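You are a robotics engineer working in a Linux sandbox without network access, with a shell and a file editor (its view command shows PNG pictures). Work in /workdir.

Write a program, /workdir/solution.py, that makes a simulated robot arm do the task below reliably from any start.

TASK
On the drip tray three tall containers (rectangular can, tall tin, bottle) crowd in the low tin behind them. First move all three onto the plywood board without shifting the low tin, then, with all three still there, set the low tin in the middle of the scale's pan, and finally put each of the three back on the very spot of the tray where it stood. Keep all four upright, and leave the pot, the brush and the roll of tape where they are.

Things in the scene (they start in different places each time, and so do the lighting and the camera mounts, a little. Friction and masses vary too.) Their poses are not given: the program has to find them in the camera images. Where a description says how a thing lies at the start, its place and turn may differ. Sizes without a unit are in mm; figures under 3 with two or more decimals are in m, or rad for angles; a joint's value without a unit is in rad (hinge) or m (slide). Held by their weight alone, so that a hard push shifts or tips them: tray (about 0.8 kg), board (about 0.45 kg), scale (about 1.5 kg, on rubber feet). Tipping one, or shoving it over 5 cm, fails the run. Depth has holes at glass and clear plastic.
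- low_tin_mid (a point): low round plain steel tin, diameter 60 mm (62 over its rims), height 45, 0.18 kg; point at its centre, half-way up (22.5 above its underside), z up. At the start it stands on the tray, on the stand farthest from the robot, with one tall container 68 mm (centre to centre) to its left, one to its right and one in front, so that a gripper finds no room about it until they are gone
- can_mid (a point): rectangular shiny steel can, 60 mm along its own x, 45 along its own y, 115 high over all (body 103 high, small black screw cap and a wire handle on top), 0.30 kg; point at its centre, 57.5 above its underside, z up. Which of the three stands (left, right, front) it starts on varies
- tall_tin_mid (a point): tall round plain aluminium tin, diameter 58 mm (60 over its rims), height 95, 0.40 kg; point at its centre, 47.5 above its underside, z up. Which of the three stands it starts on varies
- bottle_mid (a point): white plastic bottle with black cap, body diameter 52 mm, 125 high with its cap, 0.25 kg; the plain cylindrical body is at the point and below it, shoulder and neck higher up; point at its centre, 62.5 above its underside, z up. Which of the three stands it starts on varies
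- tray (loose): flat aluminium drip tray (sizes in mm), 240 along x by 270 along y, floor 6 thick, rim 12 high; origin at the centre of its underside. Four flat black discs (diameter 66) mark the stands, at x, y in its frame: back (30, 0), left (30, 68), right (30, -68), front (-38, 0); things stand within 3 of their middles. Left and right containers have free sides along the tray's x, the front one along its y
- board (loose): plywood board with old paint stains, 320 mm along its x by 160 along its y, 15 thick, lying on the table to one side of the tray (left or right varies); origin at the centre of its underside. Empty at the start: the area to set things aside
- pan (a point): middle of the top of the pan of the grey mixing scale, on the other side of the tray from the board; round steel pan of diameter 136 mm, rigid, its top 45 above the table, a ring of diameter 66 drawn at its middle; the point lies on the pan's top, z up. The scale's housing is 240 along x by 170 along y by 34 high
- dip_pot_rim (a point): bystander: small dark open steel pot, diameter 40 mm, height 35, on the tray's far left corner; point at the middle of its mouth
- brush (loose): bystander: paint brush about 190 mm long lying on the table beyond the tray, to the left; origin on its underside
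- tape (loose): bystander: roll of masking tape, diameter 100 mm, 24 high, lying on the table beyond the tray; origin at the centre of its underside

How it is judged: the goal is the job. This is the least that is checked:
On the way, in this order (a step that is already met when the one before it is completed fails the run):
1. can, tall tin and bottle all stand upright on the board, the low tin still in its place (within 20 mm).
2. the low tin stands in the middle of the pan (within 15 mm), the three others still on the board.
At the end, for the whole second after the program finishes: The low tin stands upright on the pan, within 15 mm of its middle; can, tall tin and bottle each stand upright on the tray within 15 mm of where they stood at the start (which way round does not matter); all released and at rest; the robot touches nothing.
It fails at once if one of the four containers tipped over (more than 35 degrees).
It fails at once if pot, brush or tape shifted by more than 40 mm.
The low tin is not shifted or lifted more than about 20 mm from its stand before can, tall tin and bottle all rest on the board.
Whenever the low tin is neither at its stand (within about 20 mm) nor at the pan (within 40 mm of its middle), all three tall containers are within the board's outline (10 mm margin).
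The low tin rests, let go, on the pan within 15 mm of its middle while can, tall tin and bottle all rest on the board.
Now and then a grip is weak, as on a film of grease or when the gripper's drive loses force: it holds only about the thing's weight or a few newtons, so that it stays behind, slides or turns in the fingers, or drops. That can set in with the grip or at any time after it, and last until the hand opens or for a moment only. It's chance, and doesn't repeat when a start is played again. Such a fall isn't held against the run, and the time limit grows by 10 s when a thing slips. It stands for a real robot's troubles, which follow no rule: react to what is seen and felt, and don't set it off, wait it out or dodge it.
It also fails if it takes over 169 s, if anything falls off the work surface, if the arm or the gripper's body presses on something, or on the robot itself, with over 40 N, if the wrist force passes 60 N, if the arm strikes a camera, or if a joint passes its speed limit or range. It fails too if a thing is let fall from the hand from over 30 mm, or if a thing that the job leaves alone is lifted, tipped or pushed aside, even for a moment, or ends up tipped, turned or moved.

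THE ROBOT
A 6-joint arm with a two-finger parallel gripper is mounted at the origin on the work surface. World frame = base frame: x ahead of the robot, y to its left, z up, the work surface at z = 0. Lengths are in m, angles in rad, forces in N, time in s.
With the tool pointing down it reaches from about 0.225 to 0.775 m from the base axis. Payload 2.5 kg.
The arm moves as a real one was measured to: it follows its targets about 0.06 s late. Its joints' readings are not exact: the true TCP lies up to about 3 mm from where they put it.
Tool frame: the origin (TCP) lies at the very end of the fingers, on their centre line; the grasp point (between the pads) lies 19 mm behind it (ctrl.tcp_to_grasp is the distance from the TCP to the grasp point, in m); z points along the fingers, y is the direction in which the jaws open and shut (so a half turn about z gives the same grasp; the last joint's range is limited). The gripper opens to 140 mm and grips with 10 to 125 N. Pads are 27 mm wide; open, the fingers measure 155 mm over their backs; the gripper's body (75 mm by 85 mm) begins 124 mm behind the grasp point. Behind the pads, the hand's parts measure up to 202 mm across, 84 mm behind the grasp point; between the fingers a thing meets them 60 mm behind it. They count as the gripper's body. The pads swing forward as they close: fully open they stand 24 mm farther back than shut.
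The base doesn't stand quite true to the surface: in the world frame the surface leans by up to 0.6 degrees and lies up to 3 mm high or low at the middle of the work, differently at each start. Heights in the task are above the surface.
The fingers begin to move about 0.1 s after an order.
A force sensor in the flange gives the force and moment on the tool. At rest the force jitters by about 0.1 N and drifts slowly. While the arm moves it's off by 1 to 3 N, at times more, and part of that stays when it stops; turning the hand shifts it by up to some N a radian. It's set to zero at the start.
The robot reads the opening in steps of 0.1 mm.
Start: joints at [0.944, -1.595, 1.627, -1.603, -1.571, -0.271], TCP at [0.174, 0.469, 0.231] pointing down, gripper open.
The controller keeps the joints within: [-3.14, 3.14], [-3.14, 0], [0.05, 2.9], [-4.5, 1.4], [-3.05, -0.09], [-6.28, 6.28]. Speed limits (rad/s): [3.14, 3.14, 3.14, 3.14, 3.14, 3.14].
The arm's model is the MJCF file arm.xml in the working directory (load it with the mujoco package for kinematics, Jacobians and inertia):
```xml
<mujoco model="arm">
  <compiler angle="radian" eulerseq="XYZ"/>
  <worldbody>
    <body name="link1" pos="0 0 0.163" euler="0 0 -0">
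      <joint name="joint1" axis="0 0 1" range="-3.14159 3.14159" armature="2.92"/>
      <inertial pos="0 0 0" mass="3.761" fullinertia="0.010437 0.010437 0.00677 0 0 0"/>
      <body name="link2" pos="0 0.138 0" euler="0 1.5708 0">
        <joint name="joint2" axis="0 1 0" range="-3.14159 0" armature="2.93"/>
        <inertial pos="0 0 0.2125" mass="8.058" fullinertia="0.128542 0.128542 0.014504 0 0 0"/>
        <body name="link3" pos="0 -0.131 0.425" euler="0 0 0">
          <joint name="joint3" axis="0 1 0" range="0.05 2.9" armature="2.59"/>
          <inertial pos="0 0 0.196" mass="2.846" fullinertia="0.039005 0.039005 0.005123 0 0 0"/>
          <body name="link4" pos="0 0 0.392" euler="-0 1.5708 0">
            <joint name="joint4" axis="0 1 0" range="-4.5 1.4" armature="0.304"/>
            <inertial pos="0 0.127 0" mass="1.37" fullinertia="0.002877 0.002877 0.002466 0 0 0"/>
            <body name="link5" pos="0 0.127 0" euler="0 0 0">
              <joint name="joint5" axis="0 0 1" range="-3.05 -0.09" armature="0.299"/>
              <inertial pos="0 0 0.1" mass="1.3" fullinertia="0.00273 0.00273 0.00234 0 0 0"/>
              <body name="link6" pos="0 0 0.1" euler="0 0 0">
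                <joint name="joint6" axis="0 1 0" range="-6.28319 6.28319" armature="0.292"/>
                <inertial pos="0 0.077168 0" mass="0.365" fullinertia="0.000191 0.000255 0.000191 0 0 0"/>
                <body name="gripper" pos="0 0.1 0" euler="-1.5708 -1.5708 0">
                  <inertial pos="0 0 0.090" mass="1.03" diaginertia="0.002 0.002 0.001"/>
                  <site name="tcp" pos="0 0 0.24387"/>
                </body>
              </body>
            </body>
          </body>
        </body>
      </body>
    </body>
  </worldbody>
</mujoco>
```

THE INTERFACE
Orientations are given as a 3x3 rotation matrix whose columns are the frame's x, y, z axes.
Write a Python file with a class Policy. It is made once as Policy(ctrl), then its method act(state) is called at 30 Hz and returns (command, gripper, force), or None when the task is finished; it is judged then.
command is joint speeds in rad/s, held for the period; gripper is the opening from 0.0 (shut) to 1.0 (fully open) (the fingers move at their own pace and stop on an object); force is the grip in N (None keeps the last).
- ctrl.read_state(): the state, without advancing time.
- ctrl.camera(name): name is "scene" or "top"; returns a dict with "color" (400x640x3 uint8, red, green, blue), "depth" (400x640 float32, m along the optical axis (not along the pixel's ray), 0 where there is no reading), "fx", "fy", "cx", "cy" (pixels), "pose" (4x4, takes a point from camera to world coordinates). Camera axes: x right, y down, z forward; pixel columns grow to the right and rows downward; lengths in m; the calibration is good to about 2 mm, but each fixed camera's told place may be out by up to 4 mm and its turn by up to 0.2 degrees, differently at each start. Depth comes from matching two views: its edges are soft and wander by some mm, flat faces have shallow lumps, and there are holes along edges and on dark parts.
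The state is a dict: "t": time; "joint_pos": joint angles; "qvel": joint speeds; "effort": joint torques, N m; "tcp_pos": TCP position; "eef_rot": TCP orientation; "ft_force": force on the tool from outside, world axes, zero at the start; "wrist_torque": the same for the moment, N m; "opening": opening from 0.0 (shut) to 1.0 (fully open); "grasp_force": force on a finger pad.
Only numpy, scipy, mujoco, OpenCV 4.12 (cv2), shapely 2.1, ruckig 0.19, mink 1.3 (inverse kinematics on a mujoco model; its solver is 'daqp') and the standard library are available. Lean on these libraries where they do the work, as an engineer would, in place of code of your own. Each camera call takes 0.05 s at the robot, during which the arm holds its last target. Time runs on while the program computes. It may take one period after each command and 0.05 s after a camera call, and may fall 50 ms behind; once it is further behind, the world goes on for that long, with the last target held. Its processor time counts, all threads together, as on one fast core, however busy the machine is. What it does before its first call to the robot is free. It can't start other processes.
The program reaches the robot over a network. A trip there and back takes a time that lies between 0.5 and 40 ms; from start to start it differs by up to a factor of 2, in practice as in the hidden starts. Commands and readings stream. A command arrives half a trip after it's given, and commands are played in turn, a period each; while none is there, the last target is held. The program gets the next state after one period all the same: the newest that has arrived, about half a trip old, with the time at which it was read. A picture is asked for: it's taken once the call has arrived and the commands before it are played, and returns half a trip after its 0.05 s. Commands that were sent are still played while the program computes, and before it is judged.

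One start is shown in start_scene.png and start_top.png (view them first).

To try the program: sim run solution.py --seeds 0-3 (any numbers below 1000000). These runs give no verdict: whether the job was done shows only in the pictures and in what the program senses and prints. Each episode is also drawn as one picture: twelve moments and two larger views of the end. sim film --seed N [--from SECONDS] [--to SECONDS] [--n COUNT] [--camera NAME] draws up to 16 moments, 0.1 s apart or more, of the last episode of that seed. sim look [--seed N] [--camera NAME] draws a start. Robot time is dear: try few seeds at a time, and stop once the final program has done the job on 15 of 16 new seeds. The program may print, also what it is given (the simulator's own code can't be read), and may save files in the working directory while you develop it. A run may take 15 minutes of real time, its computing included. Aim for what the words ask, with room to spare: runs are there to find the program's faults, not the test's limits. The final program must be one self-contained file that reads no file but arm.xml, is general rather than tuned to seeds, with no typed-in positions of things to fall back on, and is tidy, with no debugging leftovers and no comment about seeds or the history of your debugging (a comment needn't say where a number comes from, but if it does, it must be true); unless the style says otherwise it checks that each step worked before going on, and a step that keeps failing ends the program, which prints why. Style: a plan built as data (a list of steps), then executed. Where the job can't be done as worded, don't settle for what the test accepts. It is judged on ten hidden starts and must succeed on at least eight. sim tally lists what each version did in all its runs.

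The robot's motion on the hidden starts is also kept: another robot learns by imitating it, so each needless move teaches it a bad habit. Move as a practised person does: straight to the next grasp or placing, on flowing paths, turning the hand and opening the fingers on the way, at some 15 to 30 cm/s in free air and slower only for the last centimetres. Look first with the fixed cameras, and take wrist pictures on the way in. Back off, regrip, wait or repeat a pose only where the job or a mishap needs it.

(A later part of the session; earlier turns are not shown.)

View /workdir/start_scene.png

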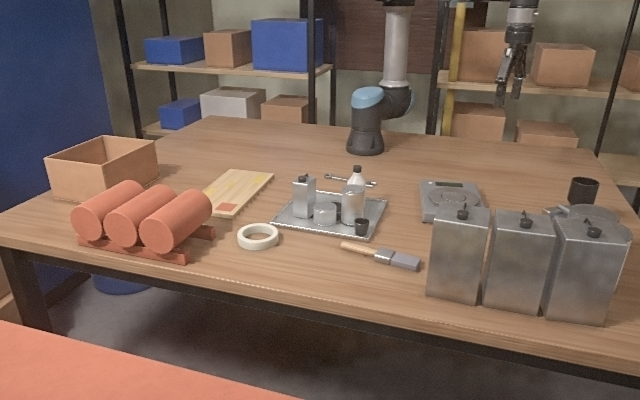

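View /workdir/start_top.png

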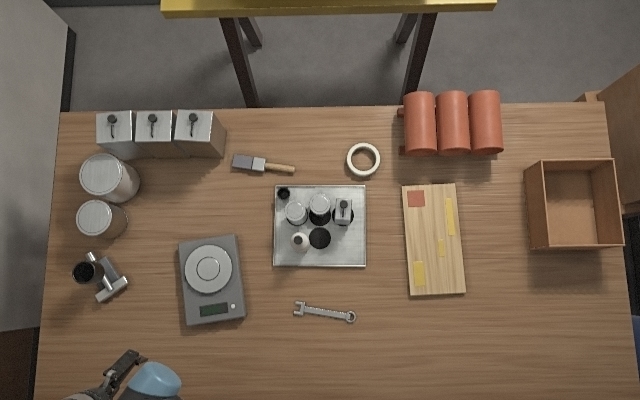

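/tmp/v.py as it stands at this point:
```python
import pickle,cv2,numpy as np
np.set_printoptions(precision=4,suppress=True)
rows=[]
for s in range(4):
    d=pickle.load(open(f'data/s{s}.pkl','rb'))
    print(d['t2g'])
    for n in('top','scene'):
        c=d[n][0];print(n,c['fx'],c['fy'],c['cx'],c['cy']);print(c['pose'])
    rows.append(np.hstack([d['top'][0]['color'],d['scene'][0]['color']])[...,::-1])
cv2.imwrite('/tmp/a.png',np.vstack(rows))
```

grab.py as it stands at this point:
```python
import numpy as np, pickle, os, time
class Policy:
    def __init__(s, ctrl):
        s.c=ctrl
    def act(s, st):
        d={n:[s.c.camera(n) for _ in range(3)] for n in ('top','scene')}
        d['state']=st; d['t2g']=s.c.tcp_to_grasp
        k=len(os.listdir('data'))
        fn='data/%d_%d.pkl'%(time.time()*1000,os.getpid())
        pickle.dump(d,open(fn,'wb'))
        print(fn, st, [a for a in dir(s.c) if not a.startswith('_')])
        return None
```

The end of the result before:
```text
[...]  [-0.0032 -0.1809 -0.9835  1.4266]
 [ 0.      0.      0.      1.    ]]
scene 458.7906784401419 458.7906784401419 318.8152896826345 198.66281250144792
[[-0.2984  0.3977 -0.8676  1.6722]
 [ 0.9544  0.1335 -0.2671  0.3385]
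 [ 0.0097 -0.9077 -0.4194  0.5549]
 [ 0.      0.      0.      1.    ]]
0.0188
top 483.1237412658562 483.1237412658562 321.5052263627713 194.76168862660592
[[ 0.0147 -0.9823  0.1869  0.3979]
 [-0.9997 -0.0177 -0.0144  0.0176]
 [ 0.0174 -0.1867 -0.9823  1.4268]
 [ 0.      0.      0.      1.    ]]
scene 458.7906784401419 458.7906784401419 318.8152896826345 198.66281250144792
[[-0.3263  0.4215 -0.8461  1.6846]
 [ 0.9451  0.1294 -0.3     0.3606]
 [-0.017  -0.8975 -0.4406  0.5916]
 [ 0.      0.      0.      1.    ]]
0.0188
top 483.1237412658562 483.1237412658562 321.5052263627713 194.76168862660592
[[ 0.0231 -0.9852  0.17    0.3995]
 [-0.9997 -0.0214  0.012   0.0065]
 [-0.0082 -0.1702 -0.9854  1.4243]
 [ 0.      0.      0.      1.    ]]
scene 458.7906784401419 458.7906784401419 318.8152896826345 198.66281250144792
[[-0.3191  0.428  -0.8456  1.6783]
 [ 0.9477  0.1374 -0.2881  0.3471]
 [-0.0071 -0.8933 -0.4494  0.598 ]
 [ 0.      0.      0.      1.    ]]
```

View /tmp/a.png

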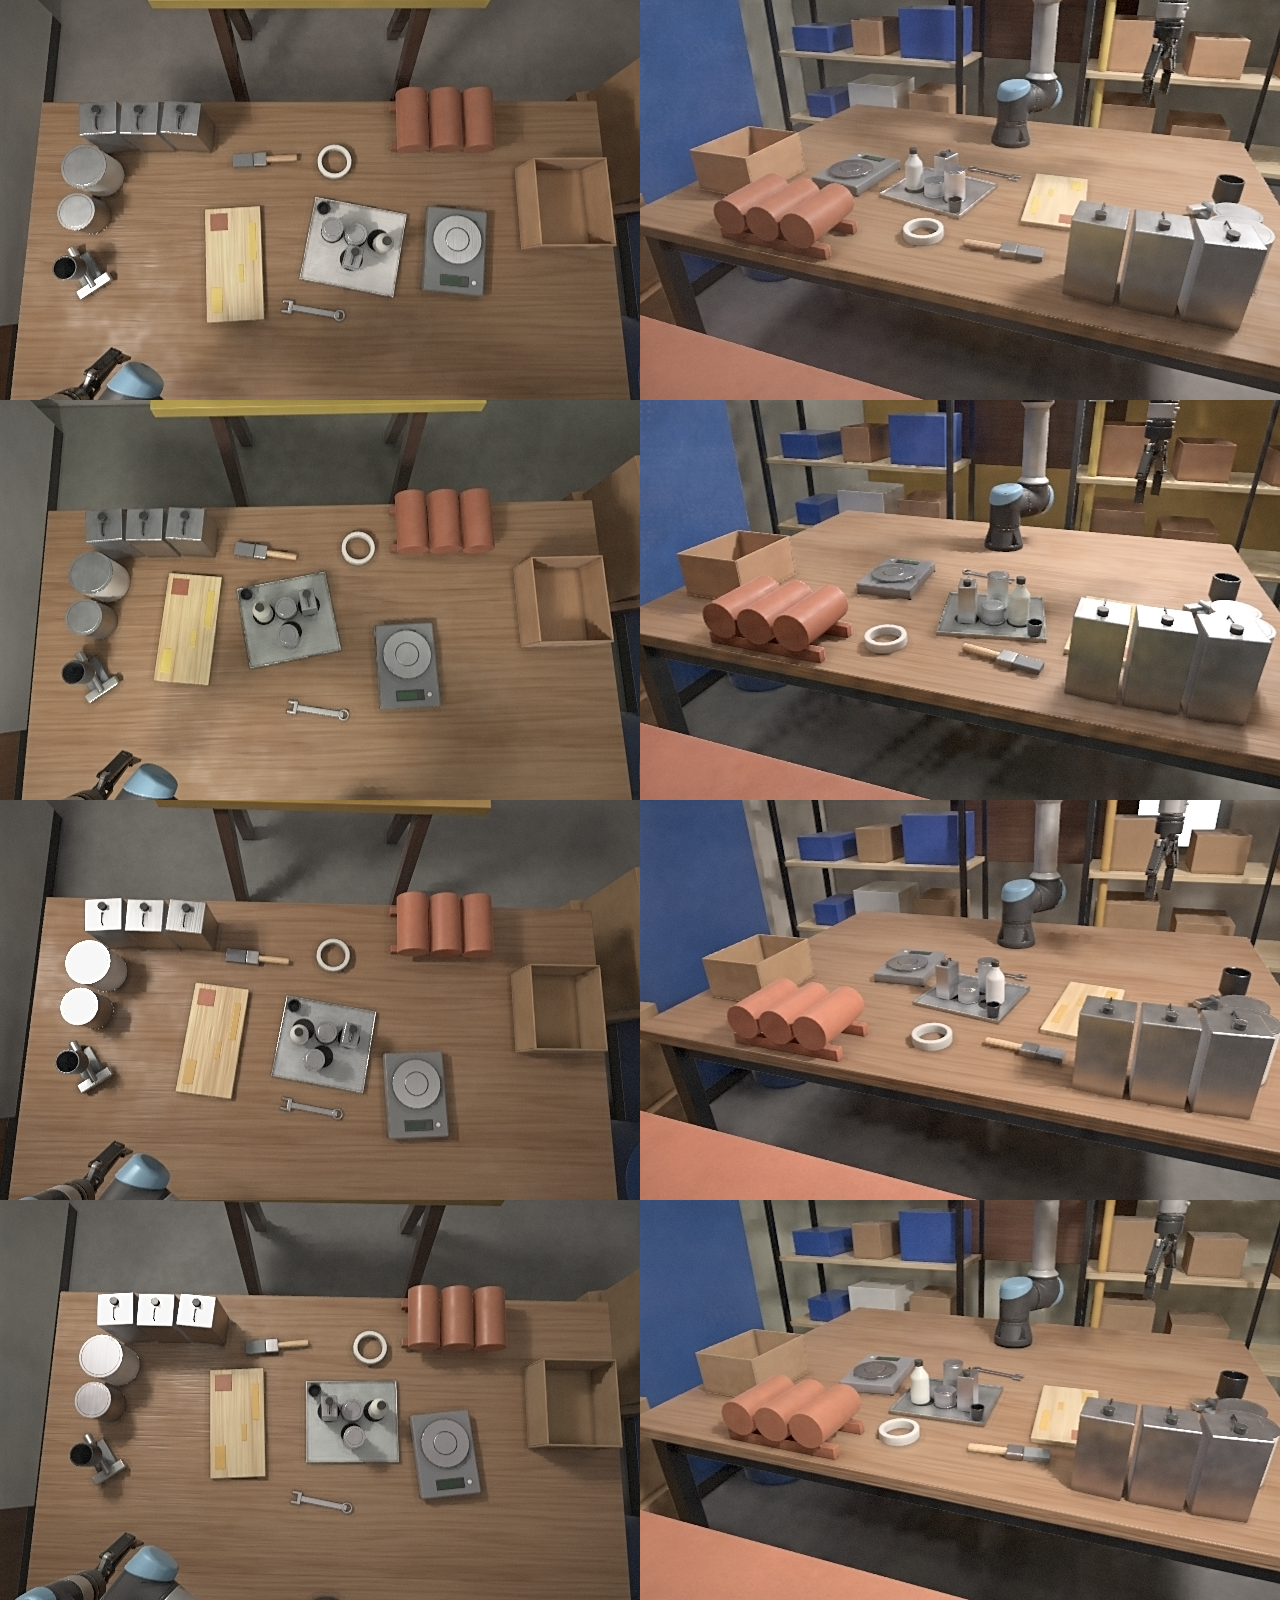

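```bash
cd /workdir; for s in 4 5 6; do sim look --seed $s --camera top; done; ls pics; cat > /tmp/v.py <<'E'
import pickle,cv2,numpy as np
def cloud(c):
    d=c['depth'];v,u=np.indices(d.shape)
    P=np.stack([(u-c['cx'])/c['fx']*d,(v-c['cy'])/c['fy']*d,d],-1)
    return P@c['pose'][:3,:3].T+c['pose'][:3,3]
rows=[]
for s,(u,v) in enumerate([(355,245),(288,218),(325,243),(352,220)]):
    d=pickle.load(open(f'data/s{s}.pkl','rb'))
    r=[]
    c=d['top'][0]
    r.append(cv2.resize(c['color'][v-55:v+55,u-55:u+55,::-1],None,fx=4,fy=4,interpolation=cv2.INTER_CUBIC))
    for k in range(2):
        c=d['top'][k];z=cloud(c)[...,2]
        im=cv2.applyColorMap(np.clip((z+.01)/.15*255,0,255).astype('u1'),cv2.COLORMAP_TURBO);im[c['depth']==0]=0
        r.append(cv2.resize(im[v-55:v+55,u-55:u+55],None,fx=4,fy=4,interpolation=0))
    c=d['scene'][0];z=cloud(c)[...,2];u,v=[(300,185),(352,205),(332,190),(310,195)][s]
    im=cv2.applyColorMap(np.clip((z+.01)/.15*255,0,255).astype('u1'),cv2.COLORMAP_TURBO);im[c['depth']==0]=0
    r.append(cv2.resize(im[v-55:v+55,u-55:u+55],None,fx=4,fy=4,interpolation=0))
    rows.append(np.hstack(r))
cv2.imwrite('/tmp/a.png',np.vstack(rows))
E
python /tmp/v.py
```

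View /tmp/a.png

```text
picture: /workdir/pics/look_1.png
picture: /workdir/pics/look_2.png
picture: /workdir/pics/look_3.png
look_1.png
look_2.png
look_3.png
```

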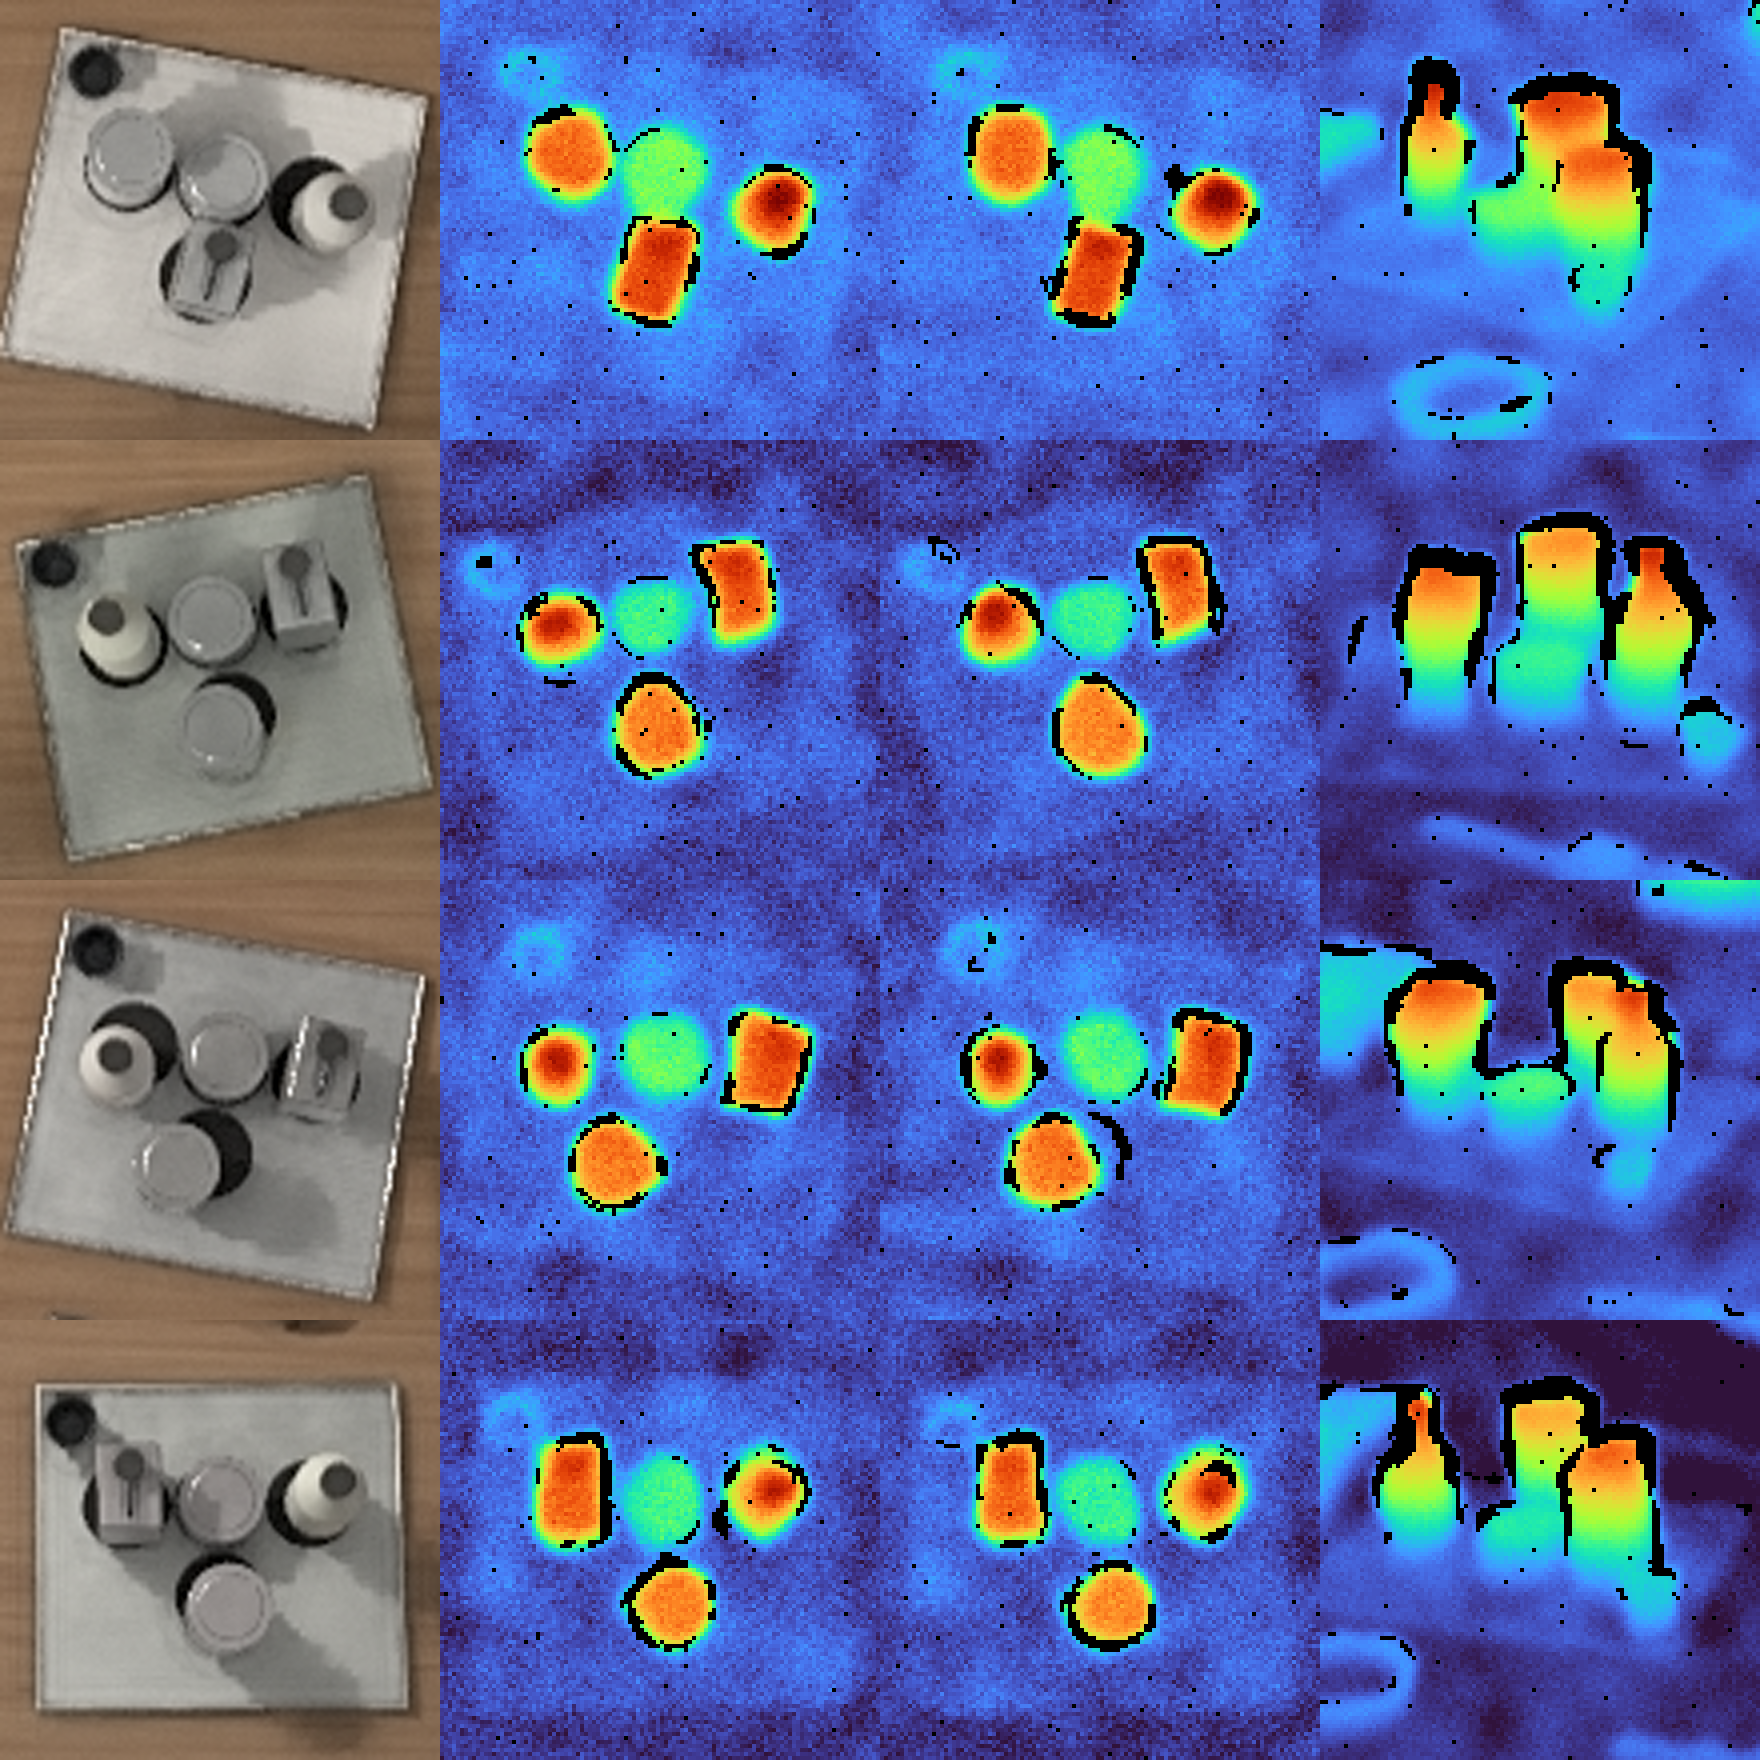

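```bash
cd /workdir; for s in $(seq 7 27); do sim look --seed $s --camera top >/dev/null; done; python -c "
import cv2,numpy as np
ims=[cv2.imread(f'pics/look_{i}.png') for i in range(1,25)]
print(ims[0].shape)
ims=[cv2.resize(i[130:340,140:520],None,fx=1.3,fy=1.3,interpolation=cv2.INTER_CUBIC) for i in ims]
cv2.imwrite('/tmp/a.png',np.vstack([np.hstack(ims[i:i+4]) for i in range(0,24,4)]))"; sim tally
```

View /tmp/a.png

```text
(400, 640, 3)
version 1, grab.py: 4 runs, on seeds 0-3; peak wrist force 0 N, highest fall 0 mm, largest shift of a thing to be left alone 0 mm
The program as it stands hasn't run.
```

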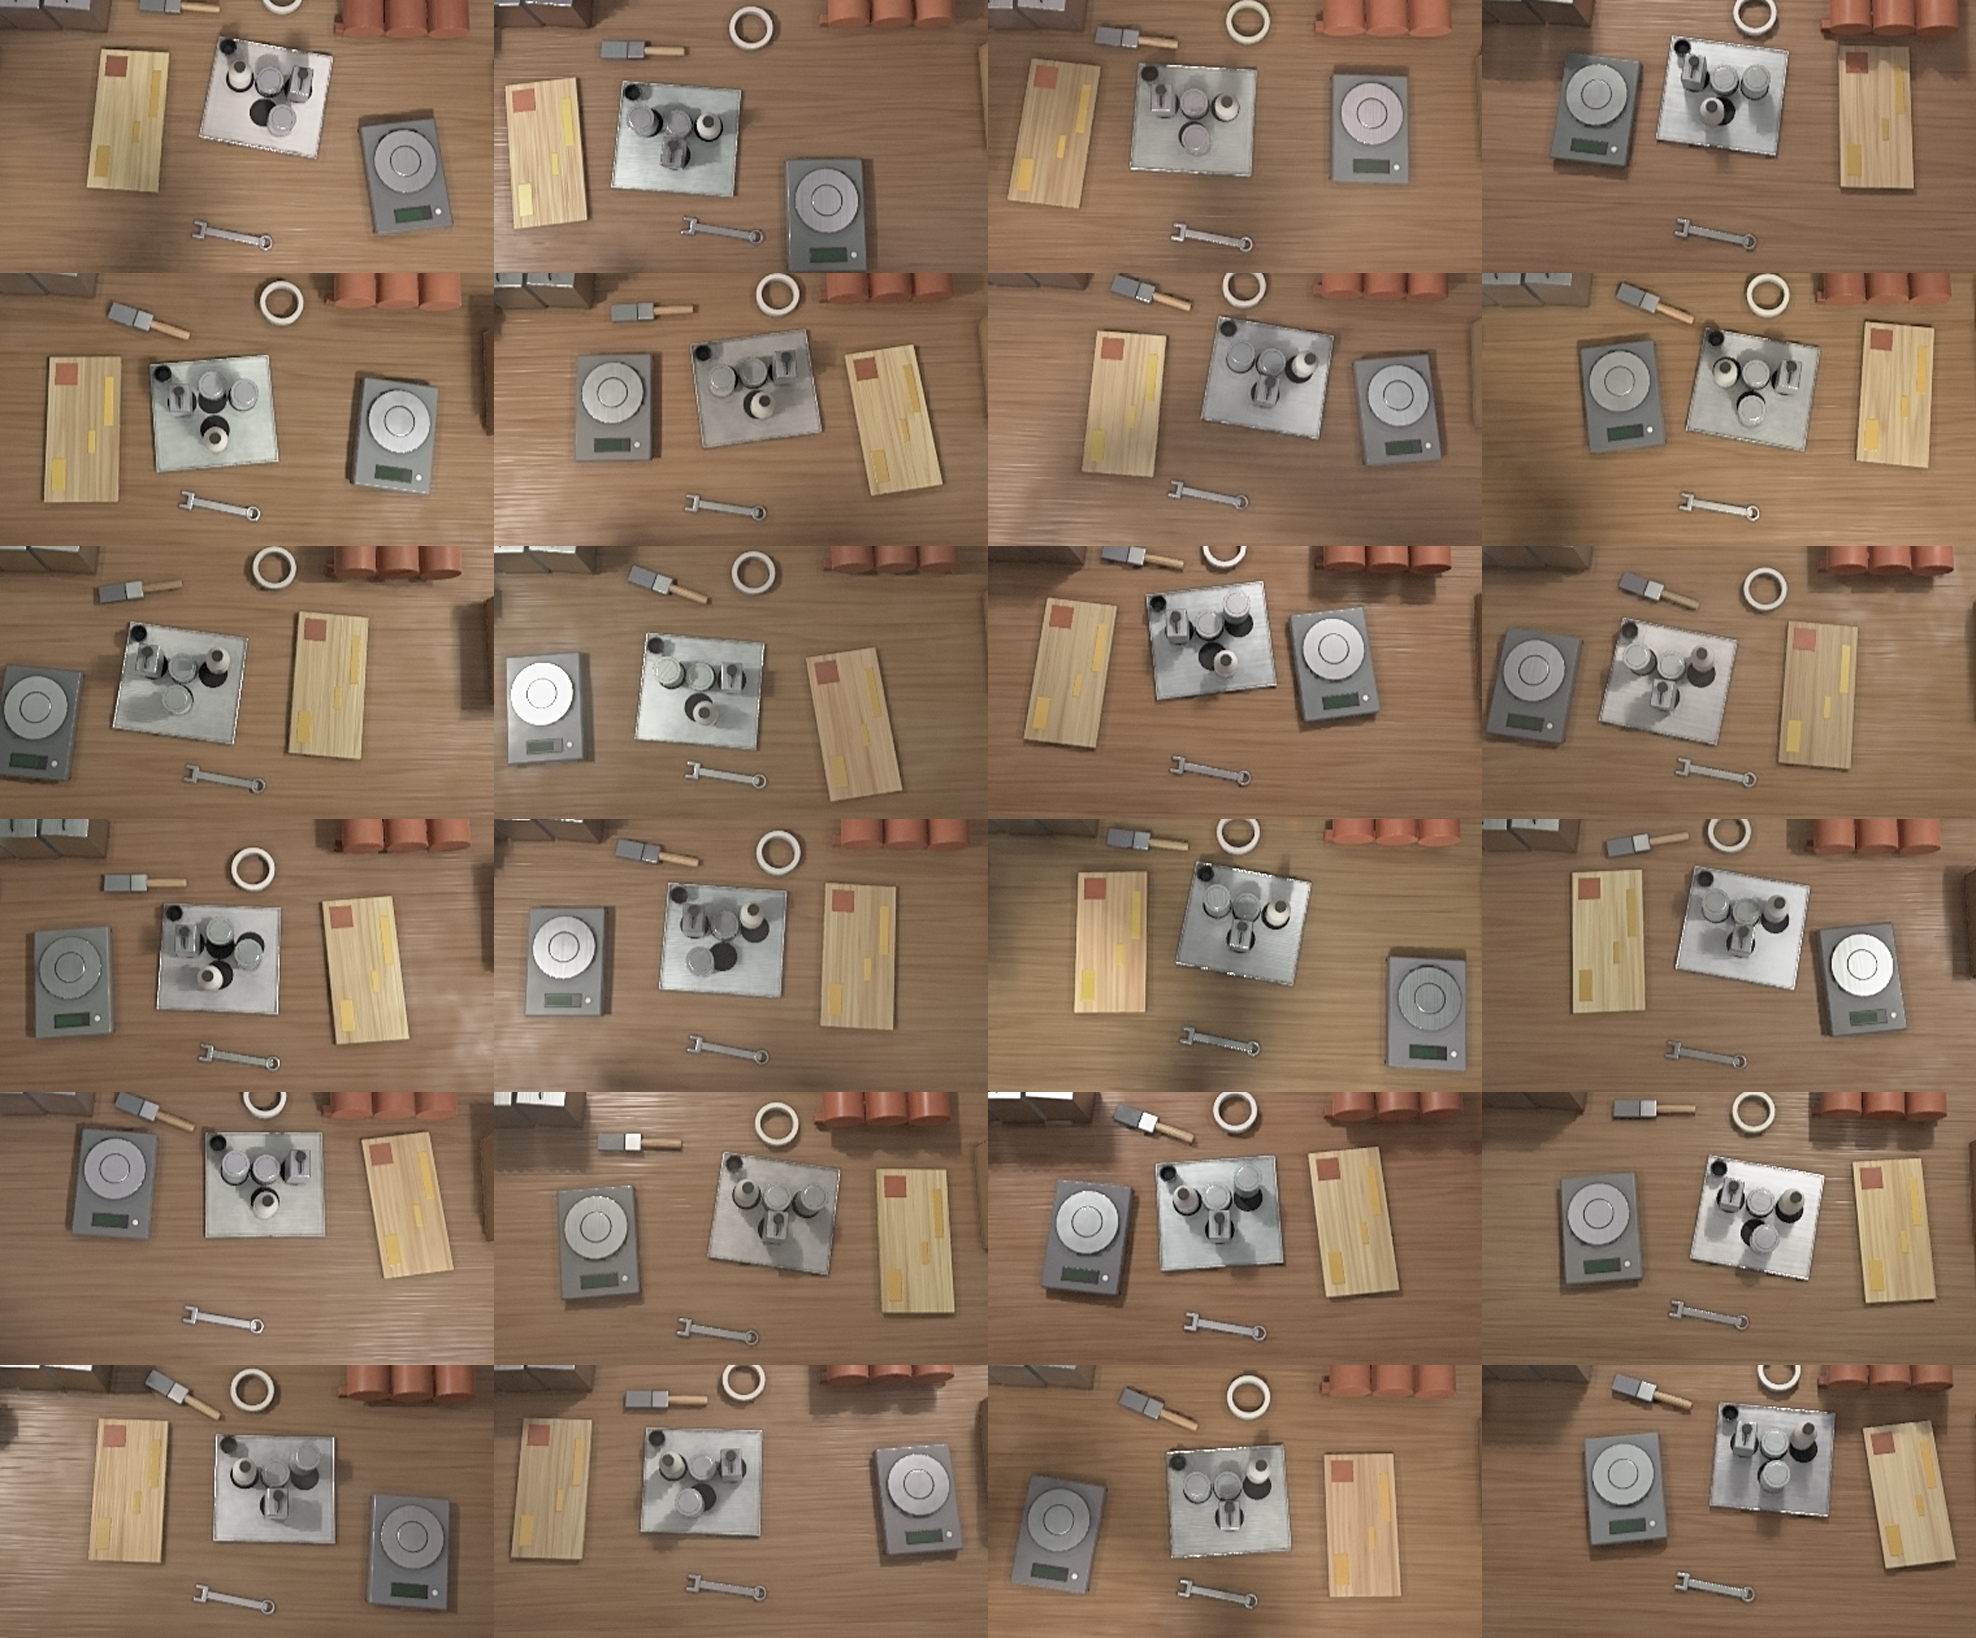

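```bash
cd /workdir; cat > grab.py <<'E'
import pickle, os, time
class Policy:
    def __init__(s, ctrl):
        s.c=ctrl
    def act(s, st):
        d={'top':[s.c.camera('top') for _ in range(8)],'scene':[s.c.camera('scene') for _ in range(4)]}
        fn='data/%d_%d.pkl'%(time.time()*1000,os.getpid())
        pickle.dump(d,open(fn,'wb'))
        print(fn)
E
cat > ren.py <<'E'
import sys,re,os
seed=None
for l in sys.stdin:
    m=re.match(r'seed (\d+)',l)
    if m: seed=m.group(1)
    m=re.search(r'(data/\d+_\d+)\.pkl',l)
    if m: os.rename(m.group(0),f'data/{sys.argv[1]}{seed}.pkl')
    else: print(l,end='')
E
sim run grab.py --seeds 4-17 | python ren.py s | grep -c ran; ls data
cat > /tmp/v.py <<'E'
import pickle,cv2,numpy as np
def cloud(c,d):
    v,u=np.indices(d.shape)
    P=np.stack([(u-c['cx'])/c['fx']*d,(v-c['cy'])/c['fy']*d,d],-1)
    return P@c['pose'][:3,:3].T+c['pose'][:3,3]
rows=[]
for s in (4,7,13,17):
    d=pickle.load(open(f'data/s{s}.pkl','rb'))
    D=np.array([c['depth'] for c in d['top']]);n=(D>0).sum(0);m=D.sum(0)/np.maximum(n,1)
    z=cloud(d['top'][0],m)[...,2]
    im=cv2.applyColorMap(np.clip((z+.01)/.07*255,0,255).astype('u1'),cv2.COLORMAP_TURBO);im[n==0]=0
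    col=np.mean([c['color'] for c in d['top']],0).astype('u1')[...,::-1]
    rows.append(cv2.resize(np.hstack([im[120:350,110:540],col[120:350,110:540]]),None,fx=2,fy=2,interpolation=0))
cv2.imwrite('/tmp/a.png',np.vstack(rows))
E
python /tmp/v.py
```

View /tmp/a.png

```text
14
s0.pkl
s1.pkl
s10.pkl
s11.pkl
s12.pkl
s13.pkl
s14.pkl
s15.pkl
s16.pkl
s17.pkl
s2.pkl
s3.pkl
s4.pkl
s5.pkl
s6.pkl
s7.pkl
s8.pkl
s9.pkl
```

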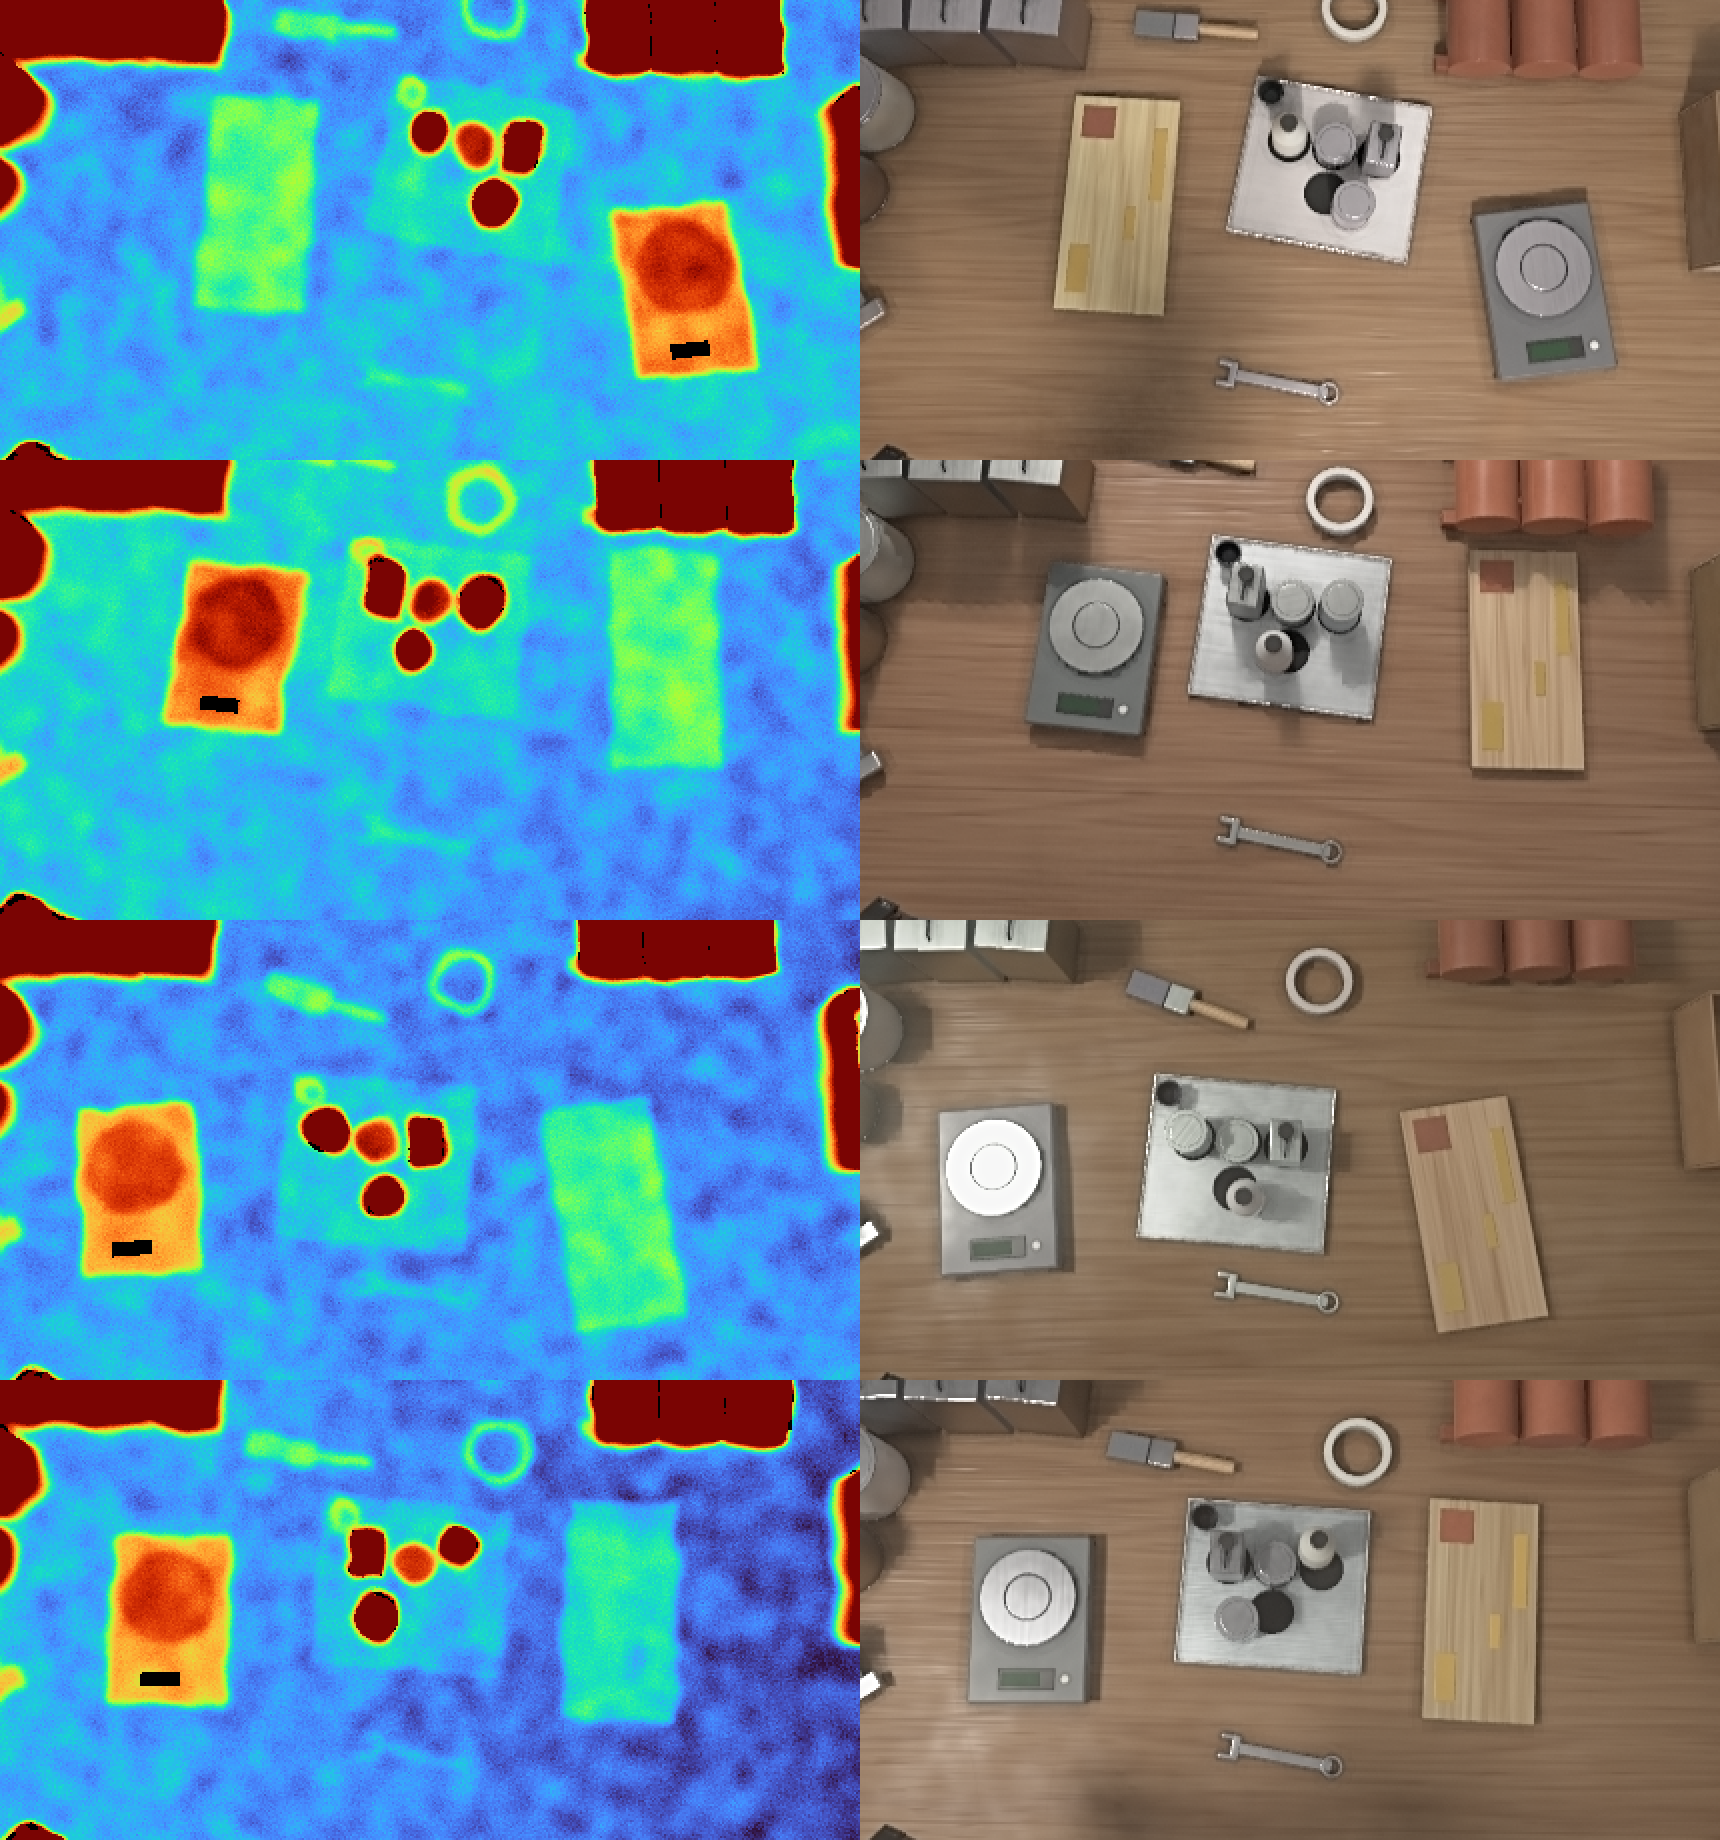

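```bash
cd /workdir; cat > vis.py <<'E'
import numpy as np, cv2
from scipy import ndimage
class View:
    def __init__(self, frames, table=None):
        f=frames[0]
        self.K=np.array([[f['fx'],0,f['cx']],[0,f['fy'],f['cy']],[0,0,1]])
        self.color=np.mean([g['color'] for g in frames],0,dtype=np.float32)
        D=np.array([g['depth'] for g in frames]);n=(D>0).sum(0);d=D.sum(0)/np.maximum(n,1)
        v,u=np.indices(d.shape)
        P=np.stack([(u-f['cx'])/f['fx']*d,(v-f['cy'])/f['fy']*d,d],-1)@f['pose'][:3,:3].T+f['pose'][:3,3]
        p=P[::3,::3][(n>0)[::3,::3]]
        p=p[(abs(p[:,2])<.03)&(np.hypot(p[:,0],p[:,1])<.9)&(p[:,0]>.15)]
        A=np.c_[p[:,:2],np.ones(len(p))];w=np.array([0,0,np.median(p[:,2])])
        for tol in(.012,.008,.005,.004,.004):
            k=abs(A@w-p[:,2])<tol;w=np.linalg.lstsq(A[k],p[k,2],rcond=None)[0]
        self.w=w;self.P=P
        self.h=np.where(n>0,P[...,2]-P[...,:2]@w[:2]-w[2],np.nan).astype('f4')
        self.inv=np.linalg.inv(f['pose'])
    def pix(self,x,y,h):
        z=h+self.w[0]*x+self.w[1]*y+self.w[2]
        p=(np.stack(np.broadcast_arrays(x,y,z),-1)@self.inv[:3,:3].T+self.inv[:3,3])@self.K.T
        return (p[...,:2]/p[...,2:]).astype('f4')
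    def rect(self,img,c,h,r,st):
        g=np.arange(-r,r+st/2,st);X,Y=np.meshgrid(c[0]-g,c[1]-g,indexing='ij')
        return cv2.remap(img,self.pix(X,Y,h),None,cv2.INTER_CUBIC)
E
cat > /tmp/v.py <<'E'
import sys;sys.path.insert(0,'.')
from vis import *
import pickle
np.set_printoptions(precision=4,suppress=True)
rows=[]
for s in range(18):
    d=pickle.load(open(f'data/s{s}.pkl','rb'));V=View(d['top'][:3]);S=View(d['scene'][:3])
    print(s,V.w,S.w, V.w@[.55,0,1],S.w@[.55,0,1])
    h=np.nan_to_num(V.h)
    m=(h>.075)&(abs(V.P[...,1])<.35)&(V.P[...,0]>.35)&(V.P[...,0]<.75)
    L,n=ndimage.label(ndimage.binary_opening(m,iterations=2));r=[]
    for i in range(1,n+1):
        k=L==i
        if k.sum()<80:continue
        c=V.P[k][:,:2].mean(0);rr=np.hypot(*(V.P[k][:,:2]-c).T)
        f=(k.sum(),h[k][rr<.01].mean(),h[k][(rr>.016)&(rr<.022)].mean());print('   ',c,np.array(f))
        r.append((f[1]-f[2]>.012,f[0]*0+f[2],c))
    r.sort(key=lambda a:a[:2])
    if len(r)==3 and s<12:
        m=(h>.042)&(h<.06)&(np.hypot(*(V.P[...,:2]-np.mean([a[2] for a in r],0)).transpose(2,0,1))<.08)
        m=ndimage.binary_opening(m,iterations=3);c=V.P[m][:,:2].mean(0)
        rows.append(np.hstack([V.rect(V.color,c,z,.045,.0004) for c,z in zip([a[2] for a in r]+[c],(.101,.109,.131,.051))]))
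cv2.imwrite('/tmp/a.png',np.hstack([np.vstack(rows[:5]),np.vstack(rows[5:10])])[...,::-1])
E
python /tmp/v.py
```

View /tmp/a.png

```text
0 [0.0018 0.0068 0.007 ] [-0.0048  0.0079  0.0122] 0.008017419659325179 0.009526953451874787
    [ 0.5564 -0.0326] [296.       0.1003   0.0949]
    [ 0.518  -0.1686] [227.       0.1251   0.0923]
    [ 0.4768 -0.0874] [348.       0.1095   0.1022]
1 [-0.0083  0.0037  0.0053] [-0.0059  0.001   0.0002] 0.0007191431492085459 -0.003103310789677358
    [0.6348 0.0489] [292.       0.1123   0.1011]
    [0.6085 0.1741] [204.       0.1222   0.0945]
    [0.5382 0.1066] [333.       0.1014   0.0995]
2 [ 0.0049  0.0071 -0.0005] [ 0.0018  0.0097 -0.0021] 0.00224061320923972 -0.0011423010050123426
    [ 0.5429 -0.0852] [337.       0.1124   0.1057]
    [0.5387 0.0584] [184.       0.1207   0.0875]
    [0.4736 0.0189] [309.       0.1026   0.0993]
3 [ 0.0099  0.0003 -0.0068] [ 0.0097  0.0012 -0.0105] -0.001341204759223693 -0.005164916254896329
    [ 0.5927 -0.0006] [328.       0.1105   0.1037]
    [ 0.5944 -0.1339] [207.       0.1191   0.0895]
    [ 0.5156 -0.0716] [265.       0.1016   0.0969]
4 [-0.0066 -0.0026  0.0095] [-0.0073 -0.0007  0.0124] 0.005864829810512872 0.008416608894741336
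    [0.6782 0.0079] [178.       0.1206   0.0868]
    [ 0.6578 -0.1225] [324.       0.1131   0.1037]
    [ 0.577  -0.0842] [307.       0.0983   0.098 ]
5 [0.0007 0.009  0.0031] [-0.0023  0.008   0.0057] 0.0034631149927854647 0.0044160877800342516
    [0.5657 0.1896] [323.       0.102    0.0993]
    [0.5513 0.0467] [183.       0.1218   0.0882]
    [0.4965 0.1219] [389.       0.1118   0.1049]
6 [-0.0064 -0.0014  0.0063] [-0.0066  0.0002  0.0068] 0.0027823511594417608 0.003215605938688658
    [0.6227 0.1259] [366.       0.1098   0.1052]
    [ 0.6105 -0.0083] [198.       0.1228   0.0911]
    [0.5394 0.0513] [288.       0.1006   0.0966]
7 [0.0083 0.0075 0.0028] [0.0032 0.0081 0.0029] 0.007366664425137382 0.004675109351414421
    [0.6724 0.0741] [346.       0.1097   0.1021]
    [ 0.6582 -0.06  ] [353.       0.0983   0.097 ]
    [0.5884 0.032 ] [175.       0.1158   0.0857]
8 [-0.0025 -0.0009  0.006 ] [-0.0022 -0.0053 -0.0013] 0.004678070024871439 -0.0025597552594026195
    [ 0.5721 -0.0264] [323.       0.1006   0.0977]
    [0.5537 0.1062] [286.       0.1123   0.1036]
    [0.4734 0.0297] [134.       0.1184   0.0846]
9 [-0.0048 -0.0038  0.0113] [-0.0077 -0.0022  0.0036] 0.0086381404370638 -0.0006417825602050226
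    [ 0.6336 -0.1145] [338.       0.1089   0.1022]
    [0.6069 0.0232] [293.       0.1005   0.0978]
    [ 0.5519 -0.0645] [156.       0.1142   0.0854]
10 [-0.0073  0.0062  0.008 ] [-0.0023  0.0038  0.0026] 0.003980472844056023 0.001399000209597742
    [ 0.641 -0.042] [263.       0.0982   0.0944]
    [ 0.6262 -0.1827] [233.       0.1241   0.0952]
    [ 0.5619 -0.0999] [295.       0.1106   0.1011]
11 [ 0.0028 -0.004  -0.0072] [ 0.0012 -0.0042 -0.0025] -0.005652232360018248 -0.0018258193815132535
    [0.6153 0.0022] [189.       0.1155   0.089 ]
    [ 0.602  -0.1336] [296.       0.1116   0.1025]
    [ 0.5334 -0.0516] [332.       0.1011   0.0975]
12 [ 0.0098 -0.0023  0.0012] [ 0.0097 -0.0058 -0.0081] 0.006529091091167526 -0.0027483099855859783
    [0.5836 0.1846] [353.       0.1111   0.1035]
    [0.5852 0.0392] [172.       0.1186   0.0867]
    [0.5022 0.1241] [341.       0.1003   0.098 ]
13 [-0.0038  0.0023  0.0054] [-0.0046  0.0001  0.003 ] 0.0033573383801302234 0.00043967584043146796
    [0.5625 0.1426] [308.       0.1047   0.1001]
    [0.543  0.0059] [303.       0.1165   0.1058]
    [0.4695 0.0651] [224.       0.1253   0.0941]
14 [ 0.0052 -0.0052 -0.0015] [ 0.0065 -0.0003 -0.0035] 0.00131675988614777 8.911268103157328e-05
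    [ 0.6855 -0.0239] [307.       0.1007   0.0981]
    [0.6366 0.1007] [347.       0.1121   0.1038]
    [ 0.5579 -0.006 ] [173.       0.121    0.0875]
15 [ 0.0001  0.0098 -0.0042] [ 0.0027  0.01   -0.0083] -0.0041738232464108285 -0.006823410535639113
    [0.5753 0.1931] [318.       0.1026   0.0992]
    [0.5754 0.0576] [175.       0.1208   0.0867]
    [0.496  0.1368] [349.       0.1127   0.106 ]
16 [-0.0004 -0.0063 -0.0009] [-0.0024 -0.0009  0.0042] -0.0011585652791467405 0.002900445957838952
    [0.5809 0.1229] [358.       0.1131   0.1064]
    [ 0.5522 -0.0071] [279.       0.0991   0.0957]
    [0.5012 0.0742] [164.       0.1203   0.0875]
17 [0.0012 0.0096 0.0009] [ 0.0036  0.0073 -0.0026] 0.0015664029975958368 -0.000597093452125828
    [ 0.6176 -0.0231] [185.       0.1197   0.0895]
    [0.6055 0.1024] [275.       0.1122   0.1011]
    [0.5167 0.0875] [338.       0.0996   0.0981]
[ WARN:0@1.125] global loadsave.cpp:1063 imwrite_ Unsupported depth image for selected encoder is fallbacked to CV_8U.
```

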